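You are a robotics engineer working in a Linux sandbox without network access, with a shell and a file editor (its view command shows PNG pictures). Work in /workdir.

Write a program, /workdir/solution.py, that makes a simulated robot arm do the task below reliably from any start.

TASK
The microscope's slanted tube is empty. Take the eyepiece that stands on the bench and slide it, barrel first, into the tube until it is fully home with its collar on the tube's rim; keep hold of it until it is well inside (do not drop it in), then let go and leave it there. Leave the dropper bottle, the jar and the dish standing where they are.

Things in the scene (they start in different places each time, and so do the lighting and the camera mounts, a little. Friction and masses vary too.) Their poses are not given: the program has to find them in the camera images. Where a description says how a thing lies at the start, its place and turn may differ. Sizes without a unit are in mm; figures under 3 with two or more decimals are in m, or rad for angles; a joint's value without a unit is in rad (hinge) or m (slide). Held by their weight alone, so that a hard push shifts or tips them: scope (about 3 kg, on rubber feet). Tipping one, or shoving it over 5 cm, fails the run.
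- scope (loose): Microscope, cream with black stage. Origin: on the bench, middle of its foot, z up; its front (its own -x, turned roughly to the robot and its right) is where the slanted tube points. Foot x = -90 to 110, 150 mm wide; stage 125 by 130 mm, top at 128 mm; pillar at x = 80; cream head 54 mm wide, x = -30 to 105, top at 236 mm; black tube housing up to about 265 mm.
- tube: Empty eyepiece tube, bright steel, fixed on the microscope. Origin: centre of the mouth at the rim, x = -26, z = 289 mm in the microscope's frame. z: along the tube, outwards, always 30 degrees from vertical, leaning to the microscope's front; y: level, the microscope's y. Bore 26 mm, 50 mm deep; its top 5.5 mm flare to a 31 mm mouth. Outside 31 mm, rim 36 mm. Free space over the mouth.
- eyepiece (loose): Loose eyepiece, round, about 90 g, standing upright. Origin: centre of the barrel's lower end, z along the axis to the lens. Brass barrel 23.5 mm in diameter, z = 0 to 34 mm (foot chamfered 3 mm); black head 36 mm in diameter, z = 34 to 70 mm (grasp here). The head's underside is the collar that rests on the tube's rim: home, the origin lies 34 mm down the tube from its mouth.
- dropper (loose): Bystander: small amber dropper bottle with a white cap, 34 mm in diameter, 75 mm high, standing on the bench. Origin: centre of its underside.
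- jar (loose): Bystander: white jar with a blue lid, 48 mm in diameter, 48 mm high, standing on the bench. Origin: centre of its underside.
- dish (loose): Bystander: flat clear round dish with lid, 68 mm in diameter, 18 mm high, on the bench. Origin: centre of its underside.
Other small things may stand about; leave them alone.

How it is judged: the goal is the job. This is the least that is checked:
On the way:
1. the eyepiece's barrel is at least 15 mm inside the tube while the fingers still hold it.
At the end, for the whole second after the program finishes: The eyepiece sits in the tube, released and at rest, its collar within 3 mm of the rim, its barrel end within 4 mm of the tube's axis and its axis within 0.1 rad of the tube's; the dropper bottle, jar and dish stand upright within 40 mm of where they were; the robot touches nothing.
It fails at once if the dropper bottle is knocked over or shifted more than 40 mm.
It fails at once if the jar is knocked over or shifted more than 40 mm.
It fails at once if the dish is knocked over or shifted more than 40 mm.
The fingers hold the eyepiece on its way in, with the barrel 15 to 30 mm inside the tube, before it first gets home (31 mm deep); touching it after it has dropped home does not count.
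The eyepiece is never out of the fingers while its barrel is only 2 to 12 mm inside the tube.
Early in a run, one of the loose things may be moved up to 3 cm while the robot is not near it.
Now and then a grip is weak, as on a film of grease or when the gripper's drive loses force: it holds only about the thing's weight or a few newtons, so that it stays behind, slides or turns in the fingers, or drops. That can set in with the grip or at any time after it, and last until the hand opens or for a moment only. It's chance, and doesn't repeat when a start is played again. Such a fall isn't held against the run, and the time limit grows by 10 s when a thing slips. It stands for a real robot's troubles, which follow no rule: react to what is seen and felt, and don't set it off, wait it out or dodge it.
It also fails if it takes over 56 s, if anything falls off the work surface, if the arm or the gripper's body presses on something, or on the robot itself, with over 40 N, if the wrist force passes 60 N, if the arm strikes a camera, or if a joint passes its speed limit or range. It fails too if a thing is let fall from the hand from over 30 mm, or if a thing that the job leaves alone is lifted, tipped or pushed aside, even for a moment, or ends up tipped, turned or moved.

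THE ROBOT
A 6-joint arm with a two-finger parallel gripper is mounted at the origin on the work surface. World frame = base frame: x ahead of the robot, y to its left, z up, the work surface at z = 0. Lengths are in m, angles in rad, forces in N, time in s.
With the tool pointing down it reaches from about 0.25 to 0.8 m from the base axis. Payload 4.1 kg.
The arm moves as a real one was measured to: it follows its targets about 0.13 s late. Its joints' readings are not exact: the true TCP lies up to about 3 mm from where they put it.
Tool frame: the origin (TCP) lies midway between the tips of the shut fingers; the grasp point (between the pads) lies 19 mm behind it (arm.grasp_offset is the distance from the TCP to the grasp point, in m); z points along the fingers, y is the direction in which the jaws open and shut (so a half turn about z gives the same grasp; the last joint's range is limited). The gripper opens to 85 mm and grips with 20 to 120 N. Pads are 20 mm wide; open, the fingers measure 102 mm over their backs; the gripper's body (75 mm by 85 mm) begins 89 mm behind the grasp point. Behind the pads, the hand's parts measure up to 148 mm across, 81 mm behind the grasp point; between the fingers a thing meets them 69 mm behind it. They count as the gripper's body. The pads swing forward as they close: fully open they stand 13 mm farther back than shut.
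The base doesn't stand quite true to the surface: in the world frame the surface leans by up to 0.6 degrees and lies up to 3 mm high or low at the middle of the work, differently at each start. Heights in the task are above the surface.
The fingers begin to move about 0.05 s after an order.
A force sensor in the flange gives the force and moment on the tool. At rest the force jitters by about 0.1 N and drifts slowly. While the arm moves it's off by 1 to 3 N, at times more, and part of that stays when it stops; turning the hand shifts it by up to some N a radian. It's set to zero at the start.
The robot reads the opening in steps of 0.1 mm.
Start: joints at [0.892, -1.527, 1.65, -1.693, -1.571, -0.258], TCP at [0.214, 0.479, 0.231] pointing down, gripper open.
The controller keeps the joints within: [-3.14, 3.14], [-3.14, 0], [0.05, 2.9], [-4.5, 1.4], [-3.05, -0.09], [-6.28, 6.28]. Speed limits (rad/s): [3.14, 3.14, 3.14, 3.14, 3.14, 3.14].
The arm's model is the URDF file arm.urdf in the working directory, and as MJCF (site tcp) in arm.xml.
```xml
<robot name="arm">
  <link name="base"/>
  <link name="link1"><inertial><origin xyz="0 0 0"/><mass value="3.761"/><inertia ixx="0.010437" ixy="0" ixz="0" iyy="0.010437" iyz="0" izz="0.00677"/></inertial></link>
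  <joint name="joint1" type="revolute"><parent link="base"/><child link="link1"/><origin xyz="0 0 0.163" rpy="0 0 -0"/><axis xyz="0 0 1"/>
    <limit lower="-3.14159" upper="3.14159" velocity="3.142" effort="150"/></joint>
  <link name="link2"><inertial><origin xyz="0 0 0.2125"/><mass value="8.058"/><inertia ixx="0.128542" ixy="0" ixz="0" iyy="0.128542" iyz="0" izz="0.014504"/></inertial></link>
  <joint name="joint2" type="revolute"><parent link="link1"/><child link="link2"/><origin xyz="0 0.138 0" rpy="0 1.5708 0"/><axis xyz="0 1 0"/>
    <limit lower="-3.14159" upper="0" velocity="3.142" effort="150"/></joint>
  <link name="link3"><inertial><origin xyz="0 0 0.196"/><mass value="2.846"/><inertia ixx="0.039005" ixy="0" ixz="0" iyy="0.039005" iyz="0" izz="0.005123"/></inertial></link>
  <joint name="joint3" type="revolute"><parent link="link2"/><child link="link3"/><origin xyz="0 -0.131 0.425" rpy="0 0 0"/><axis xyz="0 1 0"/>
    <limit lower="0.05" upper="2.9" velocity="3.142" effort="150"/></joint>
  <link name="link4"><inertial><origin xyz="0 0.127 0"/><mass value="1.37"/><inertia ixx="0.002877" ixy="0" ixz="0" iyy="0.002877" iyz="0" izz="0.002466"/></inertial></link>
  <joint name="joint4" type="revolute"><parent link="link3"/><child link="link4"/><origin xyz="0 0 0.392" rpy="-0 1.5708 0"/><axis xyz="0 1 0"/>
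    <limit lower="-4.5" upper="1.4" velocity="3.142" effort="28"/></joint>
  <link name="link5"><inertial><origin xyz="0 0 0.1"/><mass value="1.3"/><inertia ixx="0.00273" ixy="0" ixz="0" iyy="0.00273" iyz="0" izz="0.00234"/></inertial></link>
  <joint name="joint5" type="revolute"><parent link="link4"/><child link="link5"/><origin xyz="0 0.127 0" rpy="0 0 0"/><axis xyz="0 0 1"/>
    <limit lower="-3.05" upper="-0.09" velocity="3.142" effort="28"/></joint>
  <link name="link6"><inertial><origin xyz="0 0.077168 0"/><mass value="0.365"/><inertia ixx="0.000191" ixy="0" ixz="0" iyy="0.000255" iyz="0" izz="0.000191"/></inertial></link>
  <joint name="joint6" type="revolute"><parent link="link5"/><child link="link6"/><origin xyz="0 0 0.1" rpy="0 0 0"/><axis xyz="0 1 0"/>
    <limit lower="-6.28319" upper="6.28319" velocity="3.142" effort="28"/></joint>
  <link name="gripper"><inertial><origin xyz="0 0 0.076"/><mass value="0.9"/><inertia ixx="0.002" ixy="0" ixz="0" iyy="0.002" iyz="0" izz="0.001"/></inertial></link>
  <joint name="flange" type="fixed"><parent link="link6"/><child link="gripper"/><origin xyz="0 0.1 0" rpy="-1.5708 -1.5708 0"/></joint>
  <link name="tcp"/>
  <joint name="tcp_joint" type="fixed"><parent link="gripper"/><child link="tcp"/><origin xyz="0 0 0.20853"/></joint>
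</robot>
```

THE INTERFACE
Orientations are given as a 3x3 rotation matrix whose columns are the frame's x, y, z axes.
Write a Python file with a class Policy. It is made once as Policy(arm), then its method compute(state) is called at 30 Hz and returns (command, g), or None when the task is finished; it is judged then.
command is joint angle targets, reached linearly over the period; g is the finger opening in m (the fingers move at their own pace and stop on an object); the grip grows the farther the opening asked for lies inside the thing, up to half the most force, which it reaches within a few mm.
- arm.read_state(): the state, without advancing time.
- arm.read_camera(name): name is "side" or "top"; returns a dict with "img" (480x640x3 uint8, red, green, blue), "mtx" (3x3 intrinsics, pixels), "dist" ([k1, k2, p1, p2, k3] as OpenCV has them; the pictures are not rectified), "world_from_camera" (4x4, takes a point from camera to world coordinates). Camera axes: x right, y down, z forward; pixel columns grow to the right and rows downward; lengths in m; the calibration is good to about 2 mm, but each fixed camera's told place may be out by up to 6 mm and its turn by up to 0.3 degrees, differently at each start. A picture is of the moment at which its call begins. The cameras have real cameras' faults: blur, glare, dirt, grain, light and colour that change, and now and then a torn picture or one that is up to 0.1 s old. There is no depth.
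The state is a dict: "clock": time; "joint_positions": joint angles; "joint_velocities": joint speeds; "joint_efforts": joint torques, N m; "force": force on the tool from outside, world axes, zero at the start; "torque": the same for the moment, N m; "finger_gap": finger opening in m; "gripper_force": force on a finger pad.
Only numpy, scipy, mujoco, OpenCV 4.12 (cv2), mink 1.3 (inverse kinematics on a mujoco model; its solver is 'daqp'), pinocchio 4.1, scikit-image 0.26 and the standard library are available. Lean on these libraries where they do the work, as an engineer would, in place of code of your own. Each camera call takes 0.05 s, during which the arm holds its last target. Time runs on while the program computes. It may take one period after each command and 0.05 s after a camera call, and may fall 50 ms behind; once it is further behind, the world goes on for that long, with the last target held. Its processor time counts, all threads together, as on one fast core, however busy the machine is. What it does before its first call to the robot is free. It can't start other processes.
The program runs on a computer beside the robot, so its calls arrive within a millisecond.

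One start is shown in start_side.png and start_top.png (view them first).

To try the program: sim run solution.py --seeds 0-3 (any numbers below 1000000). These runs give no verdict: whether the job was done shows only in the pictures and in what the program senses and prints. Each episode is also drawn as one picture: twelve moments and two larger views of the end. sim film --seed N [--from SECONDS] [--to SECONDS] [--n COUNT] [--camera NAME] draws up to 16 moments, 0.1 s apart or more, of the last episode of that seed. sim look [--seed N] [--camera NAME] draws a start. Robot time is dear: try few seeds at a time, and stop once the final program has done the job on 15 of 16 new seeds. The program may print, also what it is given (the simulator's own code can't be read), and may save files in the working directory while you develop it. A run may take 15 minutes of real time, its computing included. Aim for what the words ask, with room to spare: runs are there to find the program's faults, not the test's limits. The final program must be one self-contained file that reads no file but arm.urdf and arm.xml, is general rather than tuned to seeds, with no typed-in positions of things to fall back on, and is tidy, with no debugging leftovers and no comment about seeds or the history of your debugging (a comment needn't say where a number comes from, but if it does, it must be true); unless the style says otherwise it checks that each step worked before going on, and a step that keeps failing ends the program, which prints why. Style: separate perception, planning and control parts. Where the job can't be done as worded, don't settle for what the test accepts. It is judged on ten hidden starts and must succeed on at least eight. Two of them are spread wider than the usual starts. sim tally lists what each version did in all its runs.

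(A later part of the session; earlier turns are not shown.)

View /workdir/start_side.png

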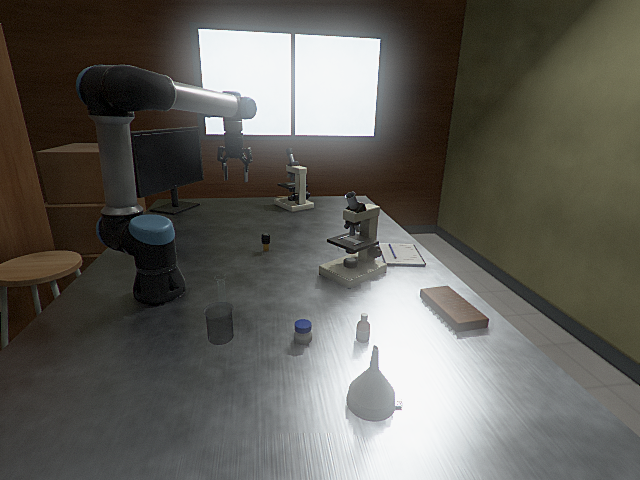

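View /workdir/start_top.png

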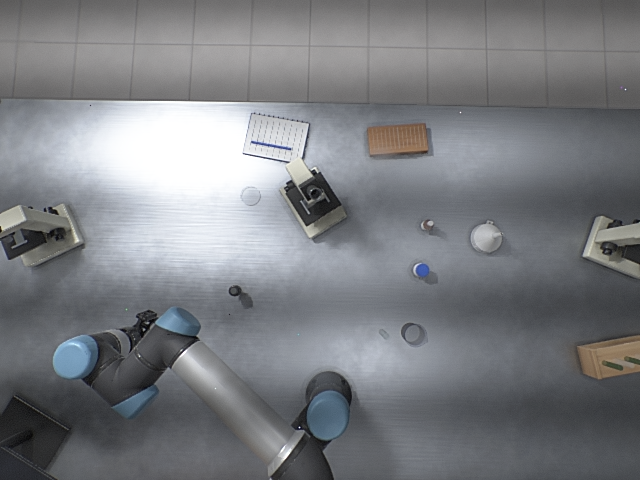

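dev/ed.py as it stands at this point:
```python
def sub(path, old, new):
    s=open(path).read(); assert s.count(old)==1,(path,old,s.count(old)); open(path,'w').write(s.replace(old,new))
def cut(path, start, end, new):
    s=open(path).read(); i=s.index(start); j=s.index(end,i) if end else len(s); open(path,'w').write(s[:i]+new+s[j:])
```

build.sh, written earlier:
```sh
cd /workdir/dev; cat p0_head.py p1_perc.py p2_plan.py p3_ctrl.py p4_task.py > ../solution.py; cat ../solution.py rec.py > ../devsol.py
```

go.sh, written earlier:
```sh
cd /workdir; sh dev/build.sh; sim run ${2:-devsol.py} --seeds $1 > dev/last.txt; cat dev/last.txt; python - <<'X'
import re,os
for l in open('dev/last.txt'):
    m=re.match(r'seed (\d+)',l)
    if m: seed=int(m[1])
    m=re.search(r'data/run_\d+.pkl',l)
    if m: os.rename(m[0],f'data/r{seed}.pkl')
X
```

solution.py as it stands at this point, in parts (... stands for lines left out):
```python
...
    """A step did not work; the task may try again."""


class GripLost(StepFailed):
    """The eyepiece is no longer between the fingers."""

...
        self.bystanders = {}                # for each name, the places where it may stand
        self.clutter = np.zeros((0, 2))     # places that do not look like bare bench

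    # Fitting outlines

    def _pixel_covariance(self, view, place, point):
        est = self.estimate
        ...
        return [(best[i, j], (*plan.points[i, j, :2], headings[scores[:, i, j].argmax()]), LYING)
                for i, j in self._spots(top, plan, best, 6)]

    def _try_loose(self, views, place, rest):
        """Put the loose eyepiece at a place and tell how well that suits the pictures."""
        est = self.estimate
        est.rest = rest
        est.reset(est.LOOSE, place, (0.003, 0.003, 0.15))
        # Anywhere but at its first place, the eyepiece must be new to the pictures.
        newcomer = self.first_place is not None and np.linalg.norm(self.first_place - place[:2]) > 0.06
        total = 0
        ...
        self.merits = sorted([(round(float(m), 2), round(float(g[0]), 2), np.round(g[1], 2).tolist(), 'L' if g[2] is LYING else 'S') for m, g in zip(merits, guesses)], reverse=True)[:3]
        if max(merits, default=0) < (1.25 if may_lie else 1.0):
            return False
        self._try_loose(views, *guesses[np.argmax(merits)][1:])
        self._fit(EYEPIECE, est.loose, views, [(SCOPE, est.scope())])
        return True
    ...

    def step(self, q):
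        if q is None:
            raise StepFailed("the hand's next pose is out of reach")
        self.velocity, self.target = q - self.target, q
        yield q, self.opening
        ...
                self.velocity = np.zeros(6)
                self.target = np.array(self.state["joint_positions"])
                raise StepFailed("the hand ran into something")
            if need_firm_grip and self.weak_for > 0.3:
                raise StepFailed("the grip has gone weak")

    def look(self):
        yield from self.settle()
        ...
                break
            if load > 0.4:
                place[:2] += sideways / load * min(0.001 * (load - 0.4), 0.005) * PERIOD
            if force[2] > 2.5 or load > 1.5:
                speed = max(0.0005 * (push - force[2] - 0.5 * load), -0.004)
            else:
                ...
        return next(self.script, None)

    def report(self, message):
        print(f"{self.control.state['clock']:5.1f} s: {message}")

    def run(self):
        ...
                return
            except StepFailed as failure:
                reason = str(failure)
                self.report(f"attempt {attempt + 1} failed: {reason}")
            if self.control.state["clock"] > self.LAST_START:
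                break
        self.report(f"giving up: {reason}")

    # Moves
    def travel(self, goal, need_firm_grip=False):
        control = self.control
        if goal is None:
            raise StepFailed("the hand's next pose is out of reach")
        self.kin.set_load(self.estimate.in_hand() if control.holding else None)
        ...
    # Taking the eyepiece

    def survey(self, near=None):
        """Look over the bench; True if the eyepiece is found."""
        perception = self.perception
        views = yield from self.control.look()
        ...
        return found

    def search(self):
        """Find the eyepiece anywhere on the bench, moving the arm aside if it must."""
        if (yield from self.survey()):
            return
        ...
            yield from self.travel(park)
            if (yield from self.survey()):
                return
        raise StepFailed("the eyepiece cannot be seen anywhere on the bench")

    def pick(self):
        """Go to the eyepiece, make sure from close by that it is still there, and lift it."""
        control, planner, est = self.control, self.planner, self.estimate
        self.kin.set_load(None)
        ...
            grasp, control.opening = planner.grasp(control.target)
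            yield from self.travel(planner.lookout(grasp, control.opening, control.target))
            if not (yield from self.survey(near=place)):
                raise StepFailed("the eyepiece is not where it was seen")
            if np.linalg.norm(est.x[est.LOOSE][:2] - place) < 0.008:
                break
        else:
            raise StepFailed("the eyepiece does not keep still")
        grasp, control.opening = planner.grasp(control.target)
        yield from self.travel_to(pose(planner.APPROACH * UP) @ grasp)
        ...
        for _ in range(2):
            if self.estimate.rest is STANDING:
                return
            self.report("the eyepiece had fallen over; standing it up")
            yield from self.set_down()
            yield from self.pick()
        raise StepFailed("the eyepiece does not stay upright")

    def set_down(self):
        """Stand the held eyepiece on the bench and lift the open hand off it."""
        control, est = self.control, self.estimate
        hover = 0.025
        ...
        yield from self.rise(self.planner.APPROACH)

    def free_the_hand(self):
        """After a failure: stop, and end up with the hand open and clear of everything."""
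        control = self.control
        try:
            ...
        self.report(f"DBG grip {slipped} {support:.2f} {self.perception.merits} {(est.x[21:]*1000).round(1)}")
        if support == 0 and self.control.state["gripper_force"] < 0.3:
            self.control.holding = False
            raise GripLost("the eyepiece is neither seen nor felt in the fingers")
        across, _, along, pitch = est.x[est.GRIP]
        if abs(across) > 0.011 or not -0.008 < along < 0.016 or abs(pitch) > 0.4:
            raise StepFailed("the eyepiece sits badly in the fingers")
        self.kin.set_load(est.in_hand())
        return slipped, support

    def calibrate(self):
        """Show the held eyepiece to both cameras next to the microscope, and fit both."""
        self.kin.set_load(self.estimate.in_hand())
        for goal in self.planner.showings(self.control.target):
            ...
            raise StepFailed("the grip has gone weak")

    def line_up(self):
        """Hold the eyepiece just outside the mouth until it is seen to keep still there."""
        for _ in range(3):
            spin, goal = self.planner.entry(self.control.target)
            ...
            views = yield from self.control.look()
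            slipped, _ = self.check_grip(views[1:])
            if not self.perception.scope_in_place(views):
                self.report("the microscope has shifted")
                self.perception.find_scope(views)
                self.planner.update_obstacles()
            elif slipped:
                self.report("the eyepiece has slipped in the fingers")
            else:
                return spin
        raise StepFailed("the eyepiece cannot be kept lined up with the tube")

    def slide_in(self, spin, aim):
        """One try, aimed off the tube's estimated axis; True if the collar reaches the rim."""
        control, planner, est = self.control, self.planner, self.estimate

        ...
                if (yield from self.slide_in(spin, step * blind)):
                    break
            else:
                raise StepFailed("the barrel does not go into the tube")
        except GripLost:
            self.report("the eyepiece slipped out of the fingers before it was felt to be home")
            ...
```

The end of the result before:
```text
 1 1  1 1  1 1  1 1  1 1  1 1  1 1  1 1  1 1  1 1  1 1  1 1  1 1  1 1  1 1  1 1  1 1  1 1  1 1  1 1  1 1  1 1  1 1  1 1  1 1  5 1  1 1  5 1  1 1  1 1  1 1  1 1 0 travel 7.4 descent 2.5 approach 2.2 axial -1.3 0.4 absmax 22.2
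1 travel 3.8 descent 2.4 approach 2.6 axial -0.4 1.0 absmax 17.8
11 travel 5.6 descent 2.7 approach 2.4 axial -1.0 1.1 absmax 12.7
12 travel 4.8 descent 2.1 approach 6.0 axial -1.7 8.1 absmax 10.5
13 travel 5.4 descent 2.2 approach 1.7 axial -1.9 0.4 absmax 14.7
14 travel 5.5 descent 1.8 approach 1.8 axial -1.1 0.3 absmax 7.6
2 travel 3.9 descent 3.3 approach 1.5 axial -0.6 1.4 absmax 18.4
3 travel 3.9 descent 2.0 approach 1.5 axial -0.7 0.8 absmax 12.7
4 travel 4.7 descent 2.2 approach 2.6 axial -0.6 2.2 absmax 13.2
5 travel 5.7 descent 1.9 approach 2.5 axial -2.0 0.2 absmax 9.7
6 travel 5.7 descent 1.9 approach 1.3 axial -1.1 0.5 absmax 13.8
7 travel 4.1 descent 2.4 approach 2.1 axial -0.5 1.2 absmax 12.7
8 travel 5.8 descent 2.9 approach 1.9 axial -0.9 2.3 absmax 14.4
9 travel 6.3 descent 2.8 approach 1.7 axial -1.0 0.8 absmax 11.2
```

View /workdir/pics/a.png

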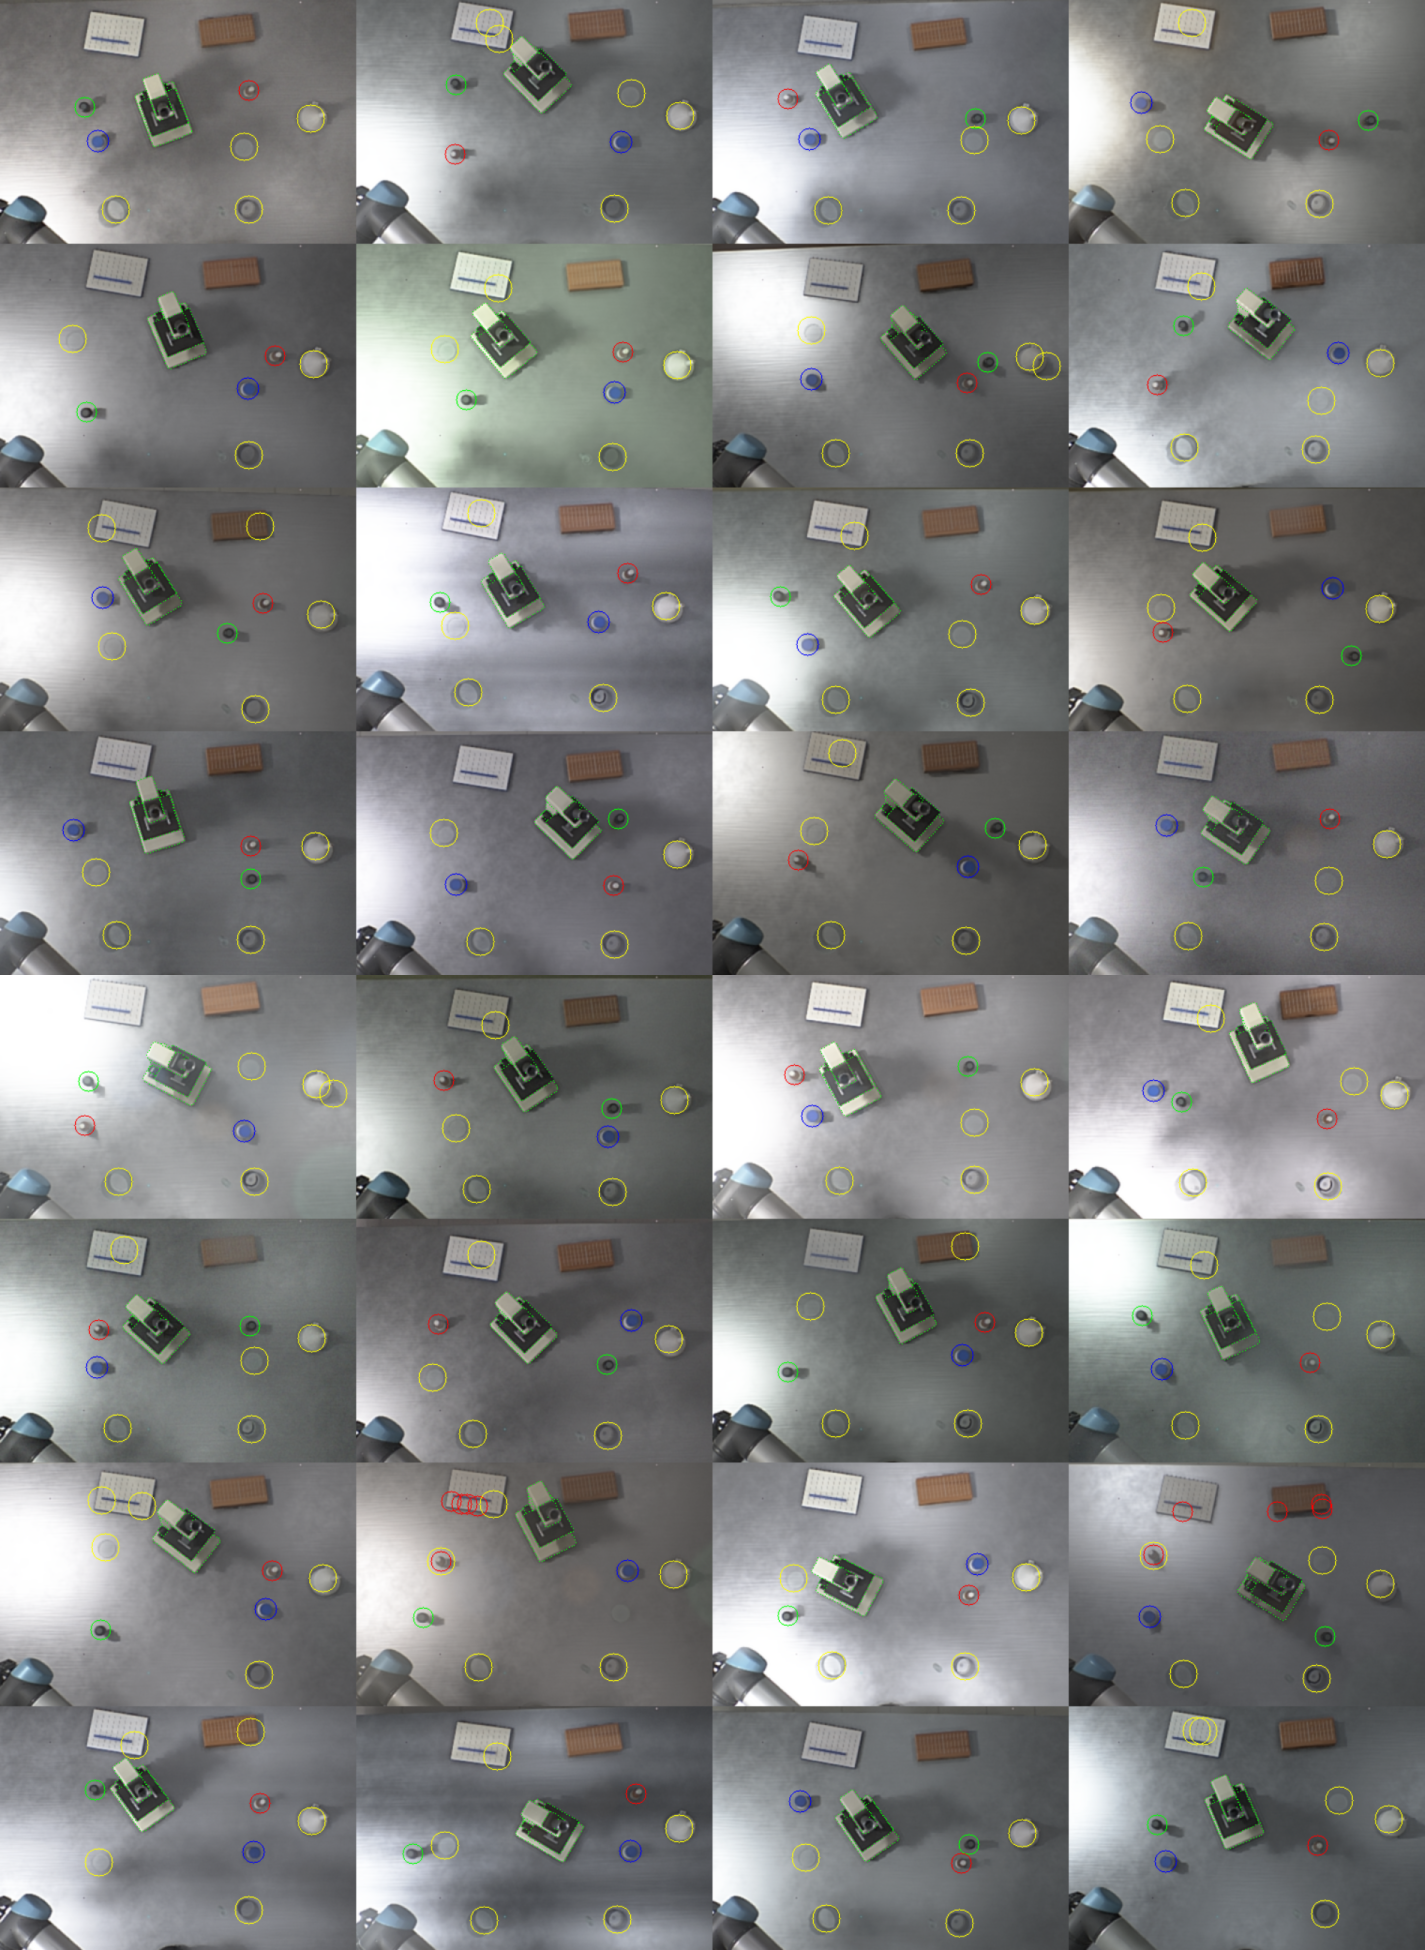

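```bash
cd /workdir/dev; sed -i '/self\.merits = /d;/self\.fits = /d;/self\.scores/d' p1_perc.py
python - <<'E'
from ed import *
sub('p0_head.py','''class GripLost(''','''class TaskFailed(Exception):
    """Trying again would not help."""


class GripLost(''')
sub('p3_ctrl.py','force[2] > 2.5 or','force[2] > 3.0 or')
E
cat > p4_task.py <<'E'


# --------------------------------------------------------------------------------------
# Task
# --------------------------------------------------------------------------------------

class Policy:
    ATTEMPTS = 5
    LAST_START = 48.0       # no new attempt begins after this many seconds
    HOME_TOLERANCE = 0.005  # of a felt or seen depth that still means "collar on the rim"

    def __init__(self, arm):
        self.kin = Kinematics()
        self.perception = Perception(arm.grasp_offset)
        self.estimate = self.perception.estimate
        self.planner = Planner(self.kin, self.perception)
        self.control = Controller(arm, self.kin)
        self.touched = False        # until it is touched, the eyepiece stands upright
        self.parks = []             # arm poses that leave the bench in sight
        self.script = self.run()

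    def compute(self, state):
        self.control.observe(state)
        return next(self.script, None)

    def report(self, message):
        print(f"{self.control.state['clock']:5.1f} s: {message}")

    def run(self):
        start = self.control.target
        self.parks = [start, np.r_[-np.pi / 2, start[1:]]]
        for attempt in range(self.ATTEMPTS):
            try:
                if attempt:
                    yield from self.free_the_hand()
                yield from self.take_eyepiece()
                yield from self.calibrate()
                yield from self.insert()
                return
            except StepFailed as failure:
                reason = str(failure)
                self.report(f"attempt {attempt + 1} failed: {reason}")
            except TaskFailed as failure:
                reason = str(failure)
                break
            if self.control.state["clock"] > self.LAST_START:
                break
        self.report(f"giving up: {reason}")

    # Moves

    def travel(self, goal, need_firm_grip=False):
        control = self.control
        if goal is None:
            raise StepFailed("the hand's next pose is out of reach")
        self.kin.set_load(self.estimate.in_hand() if control.holding else None)
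        path = self.planner.route(control.target, goal, max(control.gap, control.opening))
        yield from control.follow(path, 25.0, need_firm_grip)

    def travel_to(self, tool):
        yield from self.travel(self.kin.solve_afar(tool, self.control.target[5]))

    def straight(self, tool, speed, force_limit=20.0):
        yield from self.control.follow(self.planner.line(self.control.target, tool, speed), force_limit)

    def shift(self, offset):
        yield from self.straight(pose(offset) @ self.kin.tool(self.control.target), 0.1)

    # Taking the eyepiece

    def survey(self, near=None):
        """Look over the bench; True if the eyepiece is found."""
        perception = self.perception
        views = yield from self.control.look()
        found = perception.survey(views, near, self.touched)
        self.planner.update_obstacles()
        return found

    def search(self):
        """Find the eyepiece anywhere on the bench, moving the arm aside if it must."""
        if (yield from self.survey()):
            return
        for park in sorted(self.parks, key=lambda q: abs(q[0] - self.control.target[0])):
            yield from self.travel(park)
            if (yield from self.survey()):
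                return
        raise TaskFailed("the eyepiece cannot be seen anywhere on the bench")

    def pick(self):
        """Go to the eyepiece, make sure from close by that it is still there, and lift it."""
        control, planner, est = self.control, self.planner, self.estimate
        self.kin.set_load(None)
        for _ in range(4):
            place = est.x[est.LOOSE][:2].copy()
            grasp, control.opening = planner.grasp(control.target)
            yield from self.travel(planner.lookout(grasp, control.opening, control.target))
            if not (yield from self.survey(near=place)):
                raise StepFailed("the eyepiece is not where it was seen")
            if np.linalg.norm(est.x[est.LOOSE][:2] - place) < 0.008:
                break
            self.report("the eyepiece has moved")
        else:
            raise StepFailed("the eyepiece does not keep still")
        grasp, control.opening = planner.grasp(control.target)
        yield from self.travel_to(pose(planner.APPROACH * UP) @ grasp)
        self.touched = True
        yield from self.straight(grasp, 0.06, 10.0)
        yield from control.settle()
        yield from control.grip()
        self.perception.note_grasp(control.tool())
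        self.report(f"gripped the eyepiece at ({grasp[0, 3]:.3f}, {grasp[1, 3]:.3f})")
        yield from self.shift(planner.APPROACH * UP)

    def take_eyepiece(self):
        yield from self.search()
        yield from self.pick()
        if self.estimate.rest is LYING:
            self.report("the eyepiece had fallen over; standing it up")
            yield from self.set_down()
            yield from self.pick()
        if self.estimate.rest is LYING:
            raise StepFailed("the eyepiece does not stay upright")

    def set_down(self):
        """Stand the held eyepiece on the bench and lift the open hand off it."""
        control, est = self.control, self.estimate
        hover = 0.025
        for _ in range(3):
            self.kin.set_load(est.in_hand())
            tool = self.planner.set_down(control.target)
            spot = tool @ est.in_hand()
            yield from self.travel_to(pose(hover * UP) @ tool)
            views = yield from control.look()
            slipped, _ = self.measure_grip(views)
            if not slipped:
                break
        tool = spot @ np.linalg.inv(est.in_hand())
        yield from self.straight(pose(0.8 * hover * UP) @ tool, 0.03, 8.0)
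        yield from control.feel_along(lambda depth, _: pose(-depth * UP) @ tool, np.eye(3),
                                      -0.8 * hover, [0.0], 0.008, give_way=False)
        yield from control.release(0.07)
        self.perception.expect_eyepiece((*spot[:2, 3], 0), STANDING)
        yield from self.shift(self.planner.APPROACH * UP)

    def free_the_hand(self):
        """After a failure: stop, and end up with the hand open and clear of everything."""
        control = self.control
        try:
            yield from control.brake()
            if control.holding:
                yield from self.set_down()
                return
        except GripLost:
            yield from control.brake()
        yield from control.release(max(control.opening, 0.06))
        if self.kin.tool(control.target)[2, 3] < 0.12:
            yield from self.shift(0.08 * UP)

    # Putting it into the tube

    def measure_grip(self, views):
        """Returns whether the eyepiece has slipped in the fingers, and how well it is seen."""
        control = self.control
        slipped, support = self.perception.measure_grip(views, control.tool())
        if support == 0 and control.state["gripper_force"] < 0.3:
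            control.holding = False
            raise GripLost("the eyepiece is neither seen nor felt in the fingers")
        if slipped:
            self.report("the eyepiece has slipped in the fingers")
        self.kin.set_load(self.estimate.in_hand())
        return slipped, support

    def require_usable_grip(self):
        across, _, along, pitch = self.estimate.x[Estimate.GRIP]
        if abs(across) > 0.012 or not -0.010 < along < 0.016 or abs(pitch) > 0.4:
            raise StepFailed("the eyepiece sits badly in the fingers")

    def calibrate(self):
        """Show the held eyepiece to both cameras next to the microscope, and fit both."""
        self.kin.set_load(self.estimate.in_hand())
        for goal in self.planner.showings(self.control.target):
            yield from self.travel(goal, need_firm_grip=True)
            views = yield from self.control.look()
            _, support = self.measure_grip(views)
            self.perception.find_scope(views)
            self.planner.update_obstacles()
            self.require_usable_grip()
            if support > 0.45:
                break
        self.control.require_firm_grip()

    def line_up(self):
        """Hold the eyepiece just outside the mouth until it is seen to keep still there."""
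        for _ in range(3):
            spin, goal = self.planner.entry(self.control.target)
            yield from self.travel(goal)
            top, side = yield from self.control.look()
            slipped, _ = self.measure_grip([side])
            self.require_usable_grip()
            if not self.perception.scope_in_place([top, side]):
                self.report("the microscope has shifted")
                self.perception.find_scope([top, side])
                self.planner.update_obstacles()
            elif not slipped:
                return spin
        raise StepFailed("the eyepiece cannot be kept lined up with the tube")

    def seen_depth(self):
        _, side = yield from self.control.look()
        return self.perception.depth_in_tube(side)

    def is_home(self, depth):
        return depth is not None and depth > BARREL_LENGTH - self.HOME_TOLERANCE

    def slide_in(self, spin, aim):
        """One try, aimed off the tube's estimated axis; True if the collar reaches the rim."""
        planner, start = self.planner, -0.006

        def tool_at(depth, offset):
            return planner.in_tube(spin, depth, aim + offset)

        yield from self.straight(tool_at(start, 0), 0.04, 10.0)
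        stopped, depth, offset = yield from self.control.feel_along(
            tool_at, self.estimate.tube()[:3, :3], start, [0.002, BARREL_LENGTH],
            BARREL_LENGTH + self.HOME_TOLERANCE, give_way=True)
        self.report(f"slid in {1000 * depth:.1f} mm, giving way {1000 * np.linalg.norm(offset):.1f} mm, "
                    + ("up to a stop" if stopped else "without feeling a stop"))
        if stopped and self.is_home(depth):
            return True
        if depth > 0.012 and self.is_home((yield from self.seen_depth())):
            return True
        yield from self.straight(tool_at(-planner.STANDOFF, offset), 0.04, 30.0)
        return False

    def insert(self):
        """Slide the eyepiece home, let go, draw back and check that it has stayed."""
        control, est = self.control, self.estimate
        # Misses are likeliest along the side camera's line of sight, so retries step that way.
        eye = est.camera(self.perception.background["side"])[:3, 3]
        blind = unit(transform(np.linalg.inv(est.tube()), eye)[:2])
        try:
            for step in (0, 0, 0.006, -0.006):
                spin = yield from self.line_up()
                if (yield from self.slide_in(spin, step * blind)):
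                    break
            else:
                raise StepFailed("the barrel does not go into the tube")
        except GripLost as loss:
            self.report(f"{loss} before it was home")
            yield from control.brake()
        held_to_the_end = control.holding
        yield from control.release(0.06)
        yield from self.shift(0.07 * est.tube()[:3, 2])
        depth = yield from self.seen_depth()
        if self.is_home(depth):
            self.report(f"done: the eyepiece is seen home in the tube, {1000 * depth:.0f} mm deep")
        elif not held_to_the_end:
            raise StepFailed("the eyepiece has fallen")
        elif depth is None:
            self.report("done: the eyepiece went home, but cannot be made out in the picture")
        else:
            raise TaskFailed(f"the released eyepiece is only {1000 * depth:.0f} mm deep")
E
python - <<'E'
from ed import *
p='p3_ctrl.py'
sub(p,'''            if need_firm_grip and self.weak_for > 0.3:
                raise StepFailed("the grip has gone weak")
''','''            if need_firm_grip:
                self.require_firm_grip()

    def require_firm_grip(self):
        if self.weak_for > 0.3:
            raise StepFailed("the grip has gone weak")
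''')
p='p1_perc.py'
sub(p,'''    # Fitting outlines
''','''    def survey(self, views, near, touched):
        """Bring the whole scene up to date from both views; True if the eyepiece is found."""
        self.background = self.background or {view.name: view for view in views}
        if not (self.scope_known and self.scope_in_place(views)):
            self.find_scope(views)
        found = self.find_eyepiece(views, near, may_lie=touched)
        if found and not self.bystanders:
            self.map_clutter(views[0])
        if found and not touched:
            self.find_bystanders(views[0])
        return found

    # Fitting outlines
''')
sub(p,'''    def _try_loose(''','''    def expect_eyepiece(self, place, rest):
        self.estimate.rest = rest
        self.estimate.reset(Estimate.LOOSE, place, (0.003, 0.003, 0.15))

    def _try_loose(''')
sub(p,'''        est.rest = rest
        est.reset(est.LOOSE, place, (0.003, 0.003, 0.15))
''','''        self.expect_eyepiece(place, rest)
''')
sub(p,'self._try_loose(views, *guesses[np.argmax(merits)][1:])','self.expect_eyepiece(*guesses[np.argmax(merits)][1:])')
E
cat >> rec.py <<'E'
_mg=Perception.measure_grip
def _dbg(s,v,t):
    r=_mg(s,v,t); print('   grip',len(v),r[0],round(r[1],2),(s.estimate.x[21:]*1e3).round(1).tolist()); return r
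Perception.measure_grip=_dbg
E
sh build.sh; cd ..; sed -n '175,760p' solution.py | head -400; awk 'length>105' solution.py | wc -l; wc -l solution.py
```

```bash
cd /workdir; sh dev/go.sh 113,128,130,103
```

```text
        offset, along = pixels[:, None] - a, b - a
        share = np.clip((offset * along).sum(2) / ((along ** 2).sum(1) + 1e-9), 0, 1)
        distance = np.linalg.norm(offset - share[..., None] * along, axis=2)
        return (distance < self.mtx[0, 0] * radii / depth + 1).any(1)

    def evidence(self, pixels, normals):
        """How much each pixel looks like an edge with the given normal, from 0 to 1."""
        gx, gy = (sample(g, pixels) for g in self.gradient)
        nx, ny = normals[:, :1], normals[:, 1:]
        across = np.sqrt(((gx * nx + gy * ny) ** 2).mean(-1))
        along = np.sqrt(((gy * nx - gx * ny) ** 2).mean(-1))
        strength = np.maximum(across - along, 0)
        return strength / (strength + 5)

    def brass_evidence(self, pixels, normals):
        """How much yellower it is just inside an outline than just outside, from 0 to 1."""
        inside, outside = (sample(self.image, pixels + side * normals) for side in (-1.3, 1.3))
        inside, outside = ((c[..., 0] - c[..., 2]) / (c.sum(-1) + 40) for c in (inside, outside))
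        excess = np.maximum(inside - outside, 0)
        return excess / (excess + 0.04)

    def nearest_edges(self, pixels, normals, reach):
        """The edge found along each normal, to a fraction of a pixel, and its weight."""
        steps = np.arange(-reach - 0.5, reach + 0.51, 0.25)
        lines = pixels[:, None] + steps[:, None] * normals[:, None]
        tangents = (normals[:, ::-1] * (-1, 1))[:, None]
        profile = sum(sample(self.image, lines + k * tangents, cv2.INTER_CUBIC)
                      for k in (-1, 0, 1)) / 3
        slope = np.sqrt(((profile[:, 4:] - profile[:, :-4]) ** 2).mean(2))
        before, middle, after = slope[:, :-2], slope[:, 1:-1], slope[:, 2:]
        steps = steps[3:-3]
        merit = ((middle >= before) & (middle > after)) * middle
        best = np.arange(len(pixels)), (merit * np.exp(-1.4 * (steps / reach) ** 2)).argmax(1)
        a, b, c = before[best], merit[best], after[best]
        offset = steps[best[1]] + np.clip((a - c) / np.minimum(a - 2 * b + c, -1e-6), -1, 1) / 8
        weight = b ** 2 / (b ** 2 + 64) / (1 + (offset / (0.4 * reach)) ** 2)
        return pixels + offset[:, None] * normals, weight


def sample(image, pixels, interpolation=cv2.INTER_LINEAR):
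    return cv2.remap(image, pixels.astype(np.float32), None, interpolation,
                     borderMode=cv2.BORDER_REPLICATE)


class PlanView:
    """The top picture redrawn on a level plane, as a map with square cells."""

    def __init__(self, view, camera, height, low, high, cell):
        self.cell = cell
        axes = [np.arange(low[k], high[k], cell) for k in (0, 1)]
        self.points = np.stack(np.meshgrid(*axes, [height], indexing="ij"), -1)[:, :, 0]
        self.pixels = view.project(camera, self.points)
        self.colour = sample(view.image, self.pixels)
        self.grey = self.colour.mean(2)
        self.red = self.colour[..., 0] - self.colour[..., 1:].mean(2)
        self.blue = self.colour[..., 2] - self.colour[..., :2].mean(2)

    @staticmethod
    def edge_directions(layer, floor):
        """Gradients shortened to about unit length, so that glare and shade matter little."""
        layer = cv2.GaussianBlur(layer, (0, 0), 0.8)
        gx, gy = (cv2.Sobel(layer, -1, *d, scale=1 / 8) for d in ((0, 1), (1, 0)))
        length = np.hypot(gx, gy) + floor
        return gx / length, gy / length

    def _ring(self, radius):
        n = int(radius / self.cell) + 3
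        x, y = np.mgrid[-n:n + 1, -n:n + 1] * self.cell
        r = np.hypot(x, y) + 1e-9
        weight = np.exp(-0.5 * ((r - radius) / 0.0015) ** 2)
        return weight / weight.sum(), x / r, y / r

    def ring_rise(self, layer, radius, floor=1.5):
        """How clearly the layer rises outwards across a circle about each cell, -1 to 1."""
        weight, x, y = self._ring(radius)
        gx, gy = self.edge_directions(layer, floor)
        return cv2.filter2D(gx, -1, weight * x) + cv2.filter2D(gy, -1, weight * y)

    def ring_mean(self, layer, radius):
        return cv2.filter2D(layer, -1, self._ring(radius)[0])

    def peaks(self, score, count):
        """The cells of the highest local maxima, best first."""
        cells = np.argwhere(score == ndimage.maximum_filter(score, 13))
        return [tuple(c) for c in cells[np.argsort(-score[tuple(cells.T)])[:count]]]


@dataclass
class Outline:
    """The visible part of a model's silhouette."""
    points: np.ndarray      # in the thing's frame
    pixels: np.ndarray
    normals: np.ndarray     # in the picture, outwards
    brass: np.ndarray       # which points lie on a brass part
    share: float            # of the whole silhouette


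def trace(model, thing, view, camera, blockers=(), spacing=1.5):
    """Outline of a model at pose `thing`; blockers are (model, pose) pairs that may hide it."""
    eye = transform(np.linalg.inv(thing), camera[:3, 3])
    points, normals, brass = [], [], []
    for solid in model:
        if not solid.traced:
            continue
        corners = view.project(camera, transform(thing, solid.corners))
        hull = cv2.convexHull(corners.astype(np.float32), returnPoints=False).ravel()
        hull = np.r_[hull, hull[0]]
        sides = np.diff(corners[hull], axis=0)
        lengths = np.linalg.norm(sides, axis=1) + 1e-9
        run = np.r_[0, np.cumsum(lengths)]
        stations = np.arange(spacing / 2, run[-1], spacing)
        side = np.searchsorted(run, stations) - 1
        p = np.column_stack([np.interp(stations, run, solid.corners[hull, k]) for k in range(3)])
        seen = np.ones(len(p), bool)
        for other in model:
            if other is not solid:
                seen &= ~other.hides(p, eye)
        points.append(p[seen])
        brass += [solid.brass] * seen.sum()
        normals.append((sides[side, ::-1] * (1, -1) / lengths[side, None])[seen])
    points, normals = np.vstack(points), np.vstack(normals)
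    world = transform(thing, points)
    pixels = view.project(camera, world)
    seen = ~view.on_arm(camera, pixels) & ~hidden(world, camera, blockers)
    return Outline(points[seen], pixels[seen], normals[seen], np.array(brass)[seen], seen.mean())


def hidden(points, camera, blockers):
    result = np.zeros(len(points), bool)
    for model, T in blockers:
        local = transform(np.linalg.inv(T), np.vstack([camera[:3, 3], points]))
        for solid in model:
            result |= solid.hides(local[1:], local[0])
    return result


class Estimate:
    """Mean and covariance of everything that is uncertain, and the poses that follow."""

    TOP, SIDE = slice(0, 6), slice(6, 12)   # error of a camera's told place and turn
    BENCH = slice(12, 15)                   # height and lean
    SCOPE = slice(15, 18)                   # x, y and heading on the bench
    LOOSE = slice(18, 21)                   # the same for the eyepiece
    GRIP = slice(21, 25)                    # the eyepiece's shift and pitch in the fingers
    WORK_MIDDLE = np.array([0.5, 0.0, 0.0])

    def __init__(self, grasp_offset):
        self.grasp_offset = grasp_offset
        self.rest = STANDING                # how the loose eyepiece rests on the bench
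        self.x = np.zeros(25)
        spread = ([0.004] * 3 + [0.003] * 3) * 2 + [0.003, 0.005, 0.005] + [1.0] * 10
        self.P = np.diag(np.square(spread))

    def reset(self, part, value, spread):
        self.x[part] = value
        self.P[part, :] = self.P[:, part] = 0
        self.loosen(part, spread)

    def loosen(self, part, spread):
        self.P[part, part] += np.diag(np.square(spread))

    def _values(self, part, x):
        return (self.x if x is None else x)[part]

    def camera(self, view, x=None):
        error = self._values(self.TOP if view.name == "top" else self.SIDE, x)
        return view.told_pose @ pose(error[:3], error[3:])

    def bench(self, x=None):
        height, *lean = self._values(self.BENCH, x)
        return pose(self.WORK_MIDDLE + height * UP, (*lean, 0)) @ pose(-self.WORK_MIDDLE)

    def _on_bench(self, part, x):
        px, py, turn = self._values(part, x)
        return self.bench(x) @ pose((px, py, 0), turn * UP)

    def scope(self, x=None):
        return self._on_bench(self.SCOPE, x)

    def tube(self):
        return self.scope() @ SCOPE_FROM_TUBE

    def loose(self, x=None):
        return self._on_bench(self.LOOSE, x) @ self.rest

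    def in_hand(self, x=None):
        """The eyepiece's pose in the tool frame."""
        *shift, pitch = self._values(self.GRIP, x)
        return (pose(shift - self.grasp_offset * UP, (0, pitch, 0))
                @ pose(GRIP_HEIGHT * UP, (np.pi, 0, 0)))

    def jacobian(self, function, x):
        value = function(x)
        return value, np.stack([function(x + d) - value for d in np.eye(x.size) * 1e-6], -1) / 1e-6


class Perception:
    """Finds the things in the pictures and keeps the estimate up to date."""

    REGION = (0.15, -0.64), (0.86, 0.64)    # the part of the bench that the arm reaches
    MIN_POINTS = 8

    def __init__(self, grasp_offset):
        self.estimate = Estimate(grasp_offset)
        self.scope_known = False
        self.background = {}                # the first view from each camera
        self.first_place = None             # where the eyepiece was first gripped
        self.bystanders = {}                # for each name, the places where it may stand
        self.clutter = np.zeros((0, 2))     # places that do not look like bare bench

    def survey(self, views, near, touched):
        """Bring the whole scene up to date from both views; True if the eyepiece is found."""
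        self.background = self.background or {view.name: view for view in views}
        if not (self.scope_known and self.scope_in_place(views)):
            self.find_scope(views)
        found = self.find_eyepiece(views, near, may_lie=touched)
        if found and not self.bystanders:
            self.map_clutter(views[0])
        if found and not touched:
            self.find_bystanders(views[0])
        return found

    # Fitting outlines

    def _pixel_covariance(self, view, place, point):
        est = self.estimate
        _, J = est.jacobian(
            lambda x: view.project(est.camera(view, x), transform(place(x), point)), est.x)
        return J @ est.P @ J.T + 0.2 * np.eye(2)

    def _align(self, view, outline, covariance, newcomer=False):
        """The likely shift in the picture that best puts an outline on edges, and its merit.

        A newcomer is a thing that was not at this place in the first views: the edges seen
        there count little, and its brass has to show.
        """
        if len(outline.points) < self.MIN_POINTS:
            return np.zeros(2), 0.0
        reach = np.minimum(np.ceil(3.5 * np.sqrt(np.diag(covariance))), 10)
        shifts = np.stack(np.meshgrid(*(np.arange(-r, r + 0.1, 2 / 3) for r in reach)), -1)
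        shifts = shifts.reshape(-1, 2)
        penalty = 0.008 * ((shifts @ np.linalg.inv(covariance)) * shifts).sum(1)
        shifts, penalty = shifts[penalty < 0.13], penalty[penalty < 0.13]
        some = slice(None, None, len(outline.points) // 100 + 1)
        pixels, normals, brass = (outline.pixels[some] + shifts[:, None], outline.normals[some],
                                  outline.brass[some])
        evidence = view.evidence(pixels, normals)
        if newcomer:
            evidence -= 0.7 * np.minimum(evidence, self.background[view.name].evidence(pixels, normals))
        merit = evidence.mean(1)
        if newcomer and brass.sum() >= self.MIN_POINTS:
            merit = 0.6 * merit + 0.4 * view.brass_evidence(pixels[:, brass], normals[brass]).mean(1)
        merit -= penalty
        return shifts[merit.argmax()], merit.max()

    def _fit(self, model, place, views, blockers=(), newcomer=False):
        """Iterated Kalman update from a model's edges; place(x) is the model's pose.

        Returns for each camera the mean edge evidence along the fitted outline.
        """
        est = self.estimate
        x, prior = est.x.copy(), np.linalg.inv(est.P)
        information = prior
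        for iteration, reach in enumerate((2.0, 2.0, 1.5, 1.5)):
            information, pull = prior.copy(), prior @ (est.x - x)
            for view in views:
                outline = trace(model, place(x), view, est.camera(view, x), blockers)
                if len(outline.points) < self.MIN_POINTS:
                    continue
                pixels = outline.pixels
                if iteration == 0:
                    covariance = self._pixel_covariance(view, place, outline.points.mean(0))
                    pixels = pixels + self._align(view, outline, covariance, newcomer)[0]
                edges, weight = view.nearest_edges(pixels, outline.normals, reach)

                def misfit(x):
                    seen = view.project(est.camera(view, x), transform(place(x), outline.points))
                    return ((seen - edges) * outline.normals).sum(1)

                residual, J = est.jacobian(misfit, x)
                # Neighbouring points err together, so a long outline counts less per point.
                weight = weight * 2 / (1 + len(weight) / 150)
                # Blur and glare swell or shrink an outline; that must not pass for distance.
                swell = np.c_[np.full(len(weight), 0.3),
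                              0.01 * ((edges - edges.mean(0)) * outline.normals).sum(1)]
                gain = J.T * weight
                gain -= gain @ swell @ np.linalg.solve(np.eye(2) + (swell.T * weight) @ swell,
                                                       swell.T * weight)
                information += gain @ J
                pull -= gain @ residual
            x += np.linalg.solve(information, pull)
        est.x, est.P = x, np.linalg.inv(information)
        return [self._support(model, place(x), view, blockers) for view in views]

    def _support(self, model, thing, view, blockers=()):
        outline = trace(model, thing, view, self.estimate.camera(view), blockers)
        if len(outline.points) < self.MIN_POINTS:
            return 0.0
        return float(view.evidence(outline.pixels[None], outline.normals).mean())

    # The microscope

    @staticmethod
    def _scope_template():
        """Edge points seen from above: (height, x y, direction of rising brightness, signed)."""
        lines = [(128, (-62, -58), (-62, 58), (-1, 0), True),
                 (236, (105, -20), (105, 20), (-1, 0), True),
                 (236, (36, -18), (36, 18), (1, 0), True),
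                 (30, (-90, -65), (-90, 65), (1, 0), False)]
        for s in (-1, 1):
            lines += [(128, (-56, 65 * s), (40, 65 * s), (0, s), True),
                      (236, (40, 27 * s), (100, 27 * s), (0, -s), True),
                      (30, (-80, 75 * s), (80, 75 * s), (0, s), False)]
        return [(z / 1000, p / 1000, np.array(normal), signed)
                for z, a, b, normal, signed in lines
                for p in np.linspace(a, b, int(np.linalg.norm(np.subtract(a, b)) / 12) + 1)]

    def _search_scope(self, view, low, high, headings, count):
        """The best few (x, y, heading) for the microscope in the top picture."""
        cell, border = 0.004, 32
        template, camera = self._scope_template(), self.estimate.camera(view)
        fields = {}
        for height in {entry[0] for entry in template}:
            plan = PlanView(view, camera, height, np.subtract(low, border * cell),
                            np.add(high, border * cell), cell)
            fields[height] = plan.edge_directions(plan.grey, 3.0)
        rows, columns = np.subtract(plan.grey.shape, 2 * border)
        scores = np.zeros((len(headings), rows, columns), np.float32)
        for score, angle in zip(scores, headings):
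            turn = pose(rotvec=angle * UP)[:2, :2]
            for height, point, normal, signed in template:
                i, j = np.rint(turn @ point / cell).astype(int) + border
                rise = sum(g[i:i + rows, j:j + columns] * float(n)
                           for g, n in zip(fields[height], turn @ normal))
                score += rise if signed else np.abs(rise)
        best = scores.max(0)
        return [(*plan.points[i + border, j + border, :2], headings[scores[:, i, j].argmax()])
                for i, j in plan.peaks(best, count)]

    def find_scope(self, views):
        """Search the bench for the microscope, or near where it stood if that is known."""
        est, top = self.estimate, views[0]
        spread = (0.004, 0.004, 0.04)
        before = est.x.copy(), est.P.copy()
        if self.scope_known:
            *place, angle = last = tuple(est.x[est.SCOPE])
            guesses = [last] + self._search_scope(top, np.subtract(place, 0.048), np.add(place, 0.05),
                                                  angle + np.radians(np.arange(-21, 22, 3)), 1)
        else:
            guesses = self._search_scope(top, (0.3, -0.45), (0.86, 0.45),
                                         np.radians(np.arange(-60, 130, 3.5)), 3)

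        def merit(guess):
            est.reset(est.SCOPE, guess, spread)
            total = 0
            for view in views:
                outline = trace(SCOPE, est.scope(), view, est.camera(view), spacing=4)
                covariance = self._pixel_covariance(view, est.scope, 0.15 * UP)
                total += outline.share * self._align(view, outline, covariance)[1]
            return total

        est.reset(est.SCOPE, max(guesses, key=merit), spread)
        if max(self._fit(SCOPE, est.scope, views)) < 0.4:
            est.x, est.P = before
            raise StepFailed("the microscope cannot be made out in the pictures")
        self.scope_known = True

    def scope_in_place(self, views):
        """Whether the microscope still stands where it is thought to, to about a pixel."""
        est = self.estimate
        outlines = [trace(SCOPE, est.scope(), view, est.camera(view), spacing=3) for view in views]
        fits = [self._align(view, outline, 2 * np.eye(2))
                for view, outline in zip(views, outlines) if outline.share > 0.25]
        return bool(fits) and all(np.linalg.norm(shift) < 1 and merit > 0.4 for shift, merit in fits)

    # The small things on the bench

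    def _in_the_open(self, view, points):
        camera = self.estimate.camera(view)
        return ~(view.on_arm(camera, view.project(camera, points))
                 | hidden(points, camera, [(SCOPE, self.estimate.scope())]))

    def _spots(self, view, plan, score, count):
        """Peaks of a score map that lie on neither the arm nor the microscope."""
        cells = plan.peaks(score, 60)
        points = np.array([plan.points[c] for c in cells])
        x, y, _ = transform(np.linalg.inv(self.estimate.scope()), points).T
        clear = self._in_the_open(view, points) & ((np.abs(x - 0.01) > 0.108) | (np.abs(y) > 0.083))
        return [c for c, is_clear in zip(cells, clear) if is_clear][:count]

    def find_bystanders(self, top):
        """Place the dropper bottle, the jar and the dish, or follow them if already placed."""
        est = self.estimate
        cap, body, flat = (PlanView(top, est.camera(top), z, *self.REGION, 0.0025)
                           for z in (0.074, 0.048, 0.015))
        redness = body.ring_mean(body.red, 0.012) - np.maximum(body.ring_mean(body.red, 0.030),
                                                               np.median(body.red))
        dropper = (np.clip(redness / 20, -0.3, 0.3) - 0.7 * cap.ring_rise(cap.grey, 0.009)
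                   - 0.5 * body.ring_rise(body.red, 0.017, 0.5))
        jar = -body.ring_rise(body.blue, 0.024)
3
1548 solution.py
```

```text
seed 113: ran (22.74 s, 2.31 s of it while the program computed)
  peaks (forces smoothed over 0.04 s; joint_speed as a share of its limit): {'wrist_N': 8.31, 'joint_speed': 0.5}
  printed:
      9.2 s: gripped the eyepiece at (0.648, -0.297)
       grip 2 False 0.72 [-3.1, -0.3, 0.4, -4.8]
       grip 1 False 0.73 [-1.4, -0.1, -0.1, -15.1]
     19.4 s: slid in 34.6 mm, giving way 0.3 mm, up to a stop
     21.1 s: done: the eyepiece is seen home in the tube, 31 mm deep
    data/run_1799221307644904418.pkl
seed 128: ran (33.17 s, 4.1 s of it while the program computed)
  peaks (forces smoothed over 0.04 s; joint_speed as a share of its limit): {'wrist_N': 11.82, 'joint_speed': 0.68}
  printed:
      6.9 s: attempt 1 failed: the fingers did not close on the eyepiece's head
     18.9 s: gripped the eyepiece at (0.617, 0.242)
       grip 2 False 0.68 [-2.6, 1.1, -1.9, 3.0]
       grip 1 False 0.65 [-4.5, 1.3, 0.8, -8.3]
     29.9 s: slid in 35.4 mm, giving way 0.5 mm, up to a stop
     31.6 s: done: the eyepiece is seen home in the tube, 34 mm deep
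    data/run_1799221323838193230.pkl
seed 130: ran (21.99 s, 1.93 s of it while the program computed)
  peaks (forces smoothed over 0.04 s; joint_speed as a share of its limit): {'wrist_N': 10.33, 'joint_speed': 0.55}
  printed:
      8.8 s: gripped the eyepiece at (0.482, -0.307)
       grip 2 False 0.55 [-2.2, -0.2, -0.6, 10.6]
       grip 1 False 0.75 [-0.2, -0.1, -0.6, 5.9]
     18.7 s: slid in 33.5 mm, giving way 0.2 mm, up to a stop
     20.4 s: done: the eyepiece is seen home in the tube, 30 mm deep
    data/run_1799221306479394894.pkl
seed 103: ran (22.67 s, 1.97 s of it while the program computed)
  peaks (forces smoothed over 0.04 s; joint_speed as a share of its limit): {'wrist_N': 12.44, 'joint_speed': 0.56}
  printed:
      8.9 s: gripped the eyepiece at (0.489, -0.443)
       grip 2 False 0.66 [1.5, -2.9, -2.7, 7.0]
       grip 1 False 0.69 [-0.4, -2.7, -0.2, -4.9]
     19.4 s: slid in 32.9 mm, giving way 0.2 mm, up to a stop
     21.1 s: done: the eyepiece is seen home in the tube, 33 mm deep
    data/run_1799221307650163121.pkl
seed 103 drawn, picture: /workdir/pics/film_67_103.png
seed 113 drawn, picture: /workdir/pics/film_67_113.png
seed 128 drawn, picture: /workdir/pics/film_67_128.png
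seed 130 drawn, picture: /workdir/pics/film_67_130.png
4 run
```

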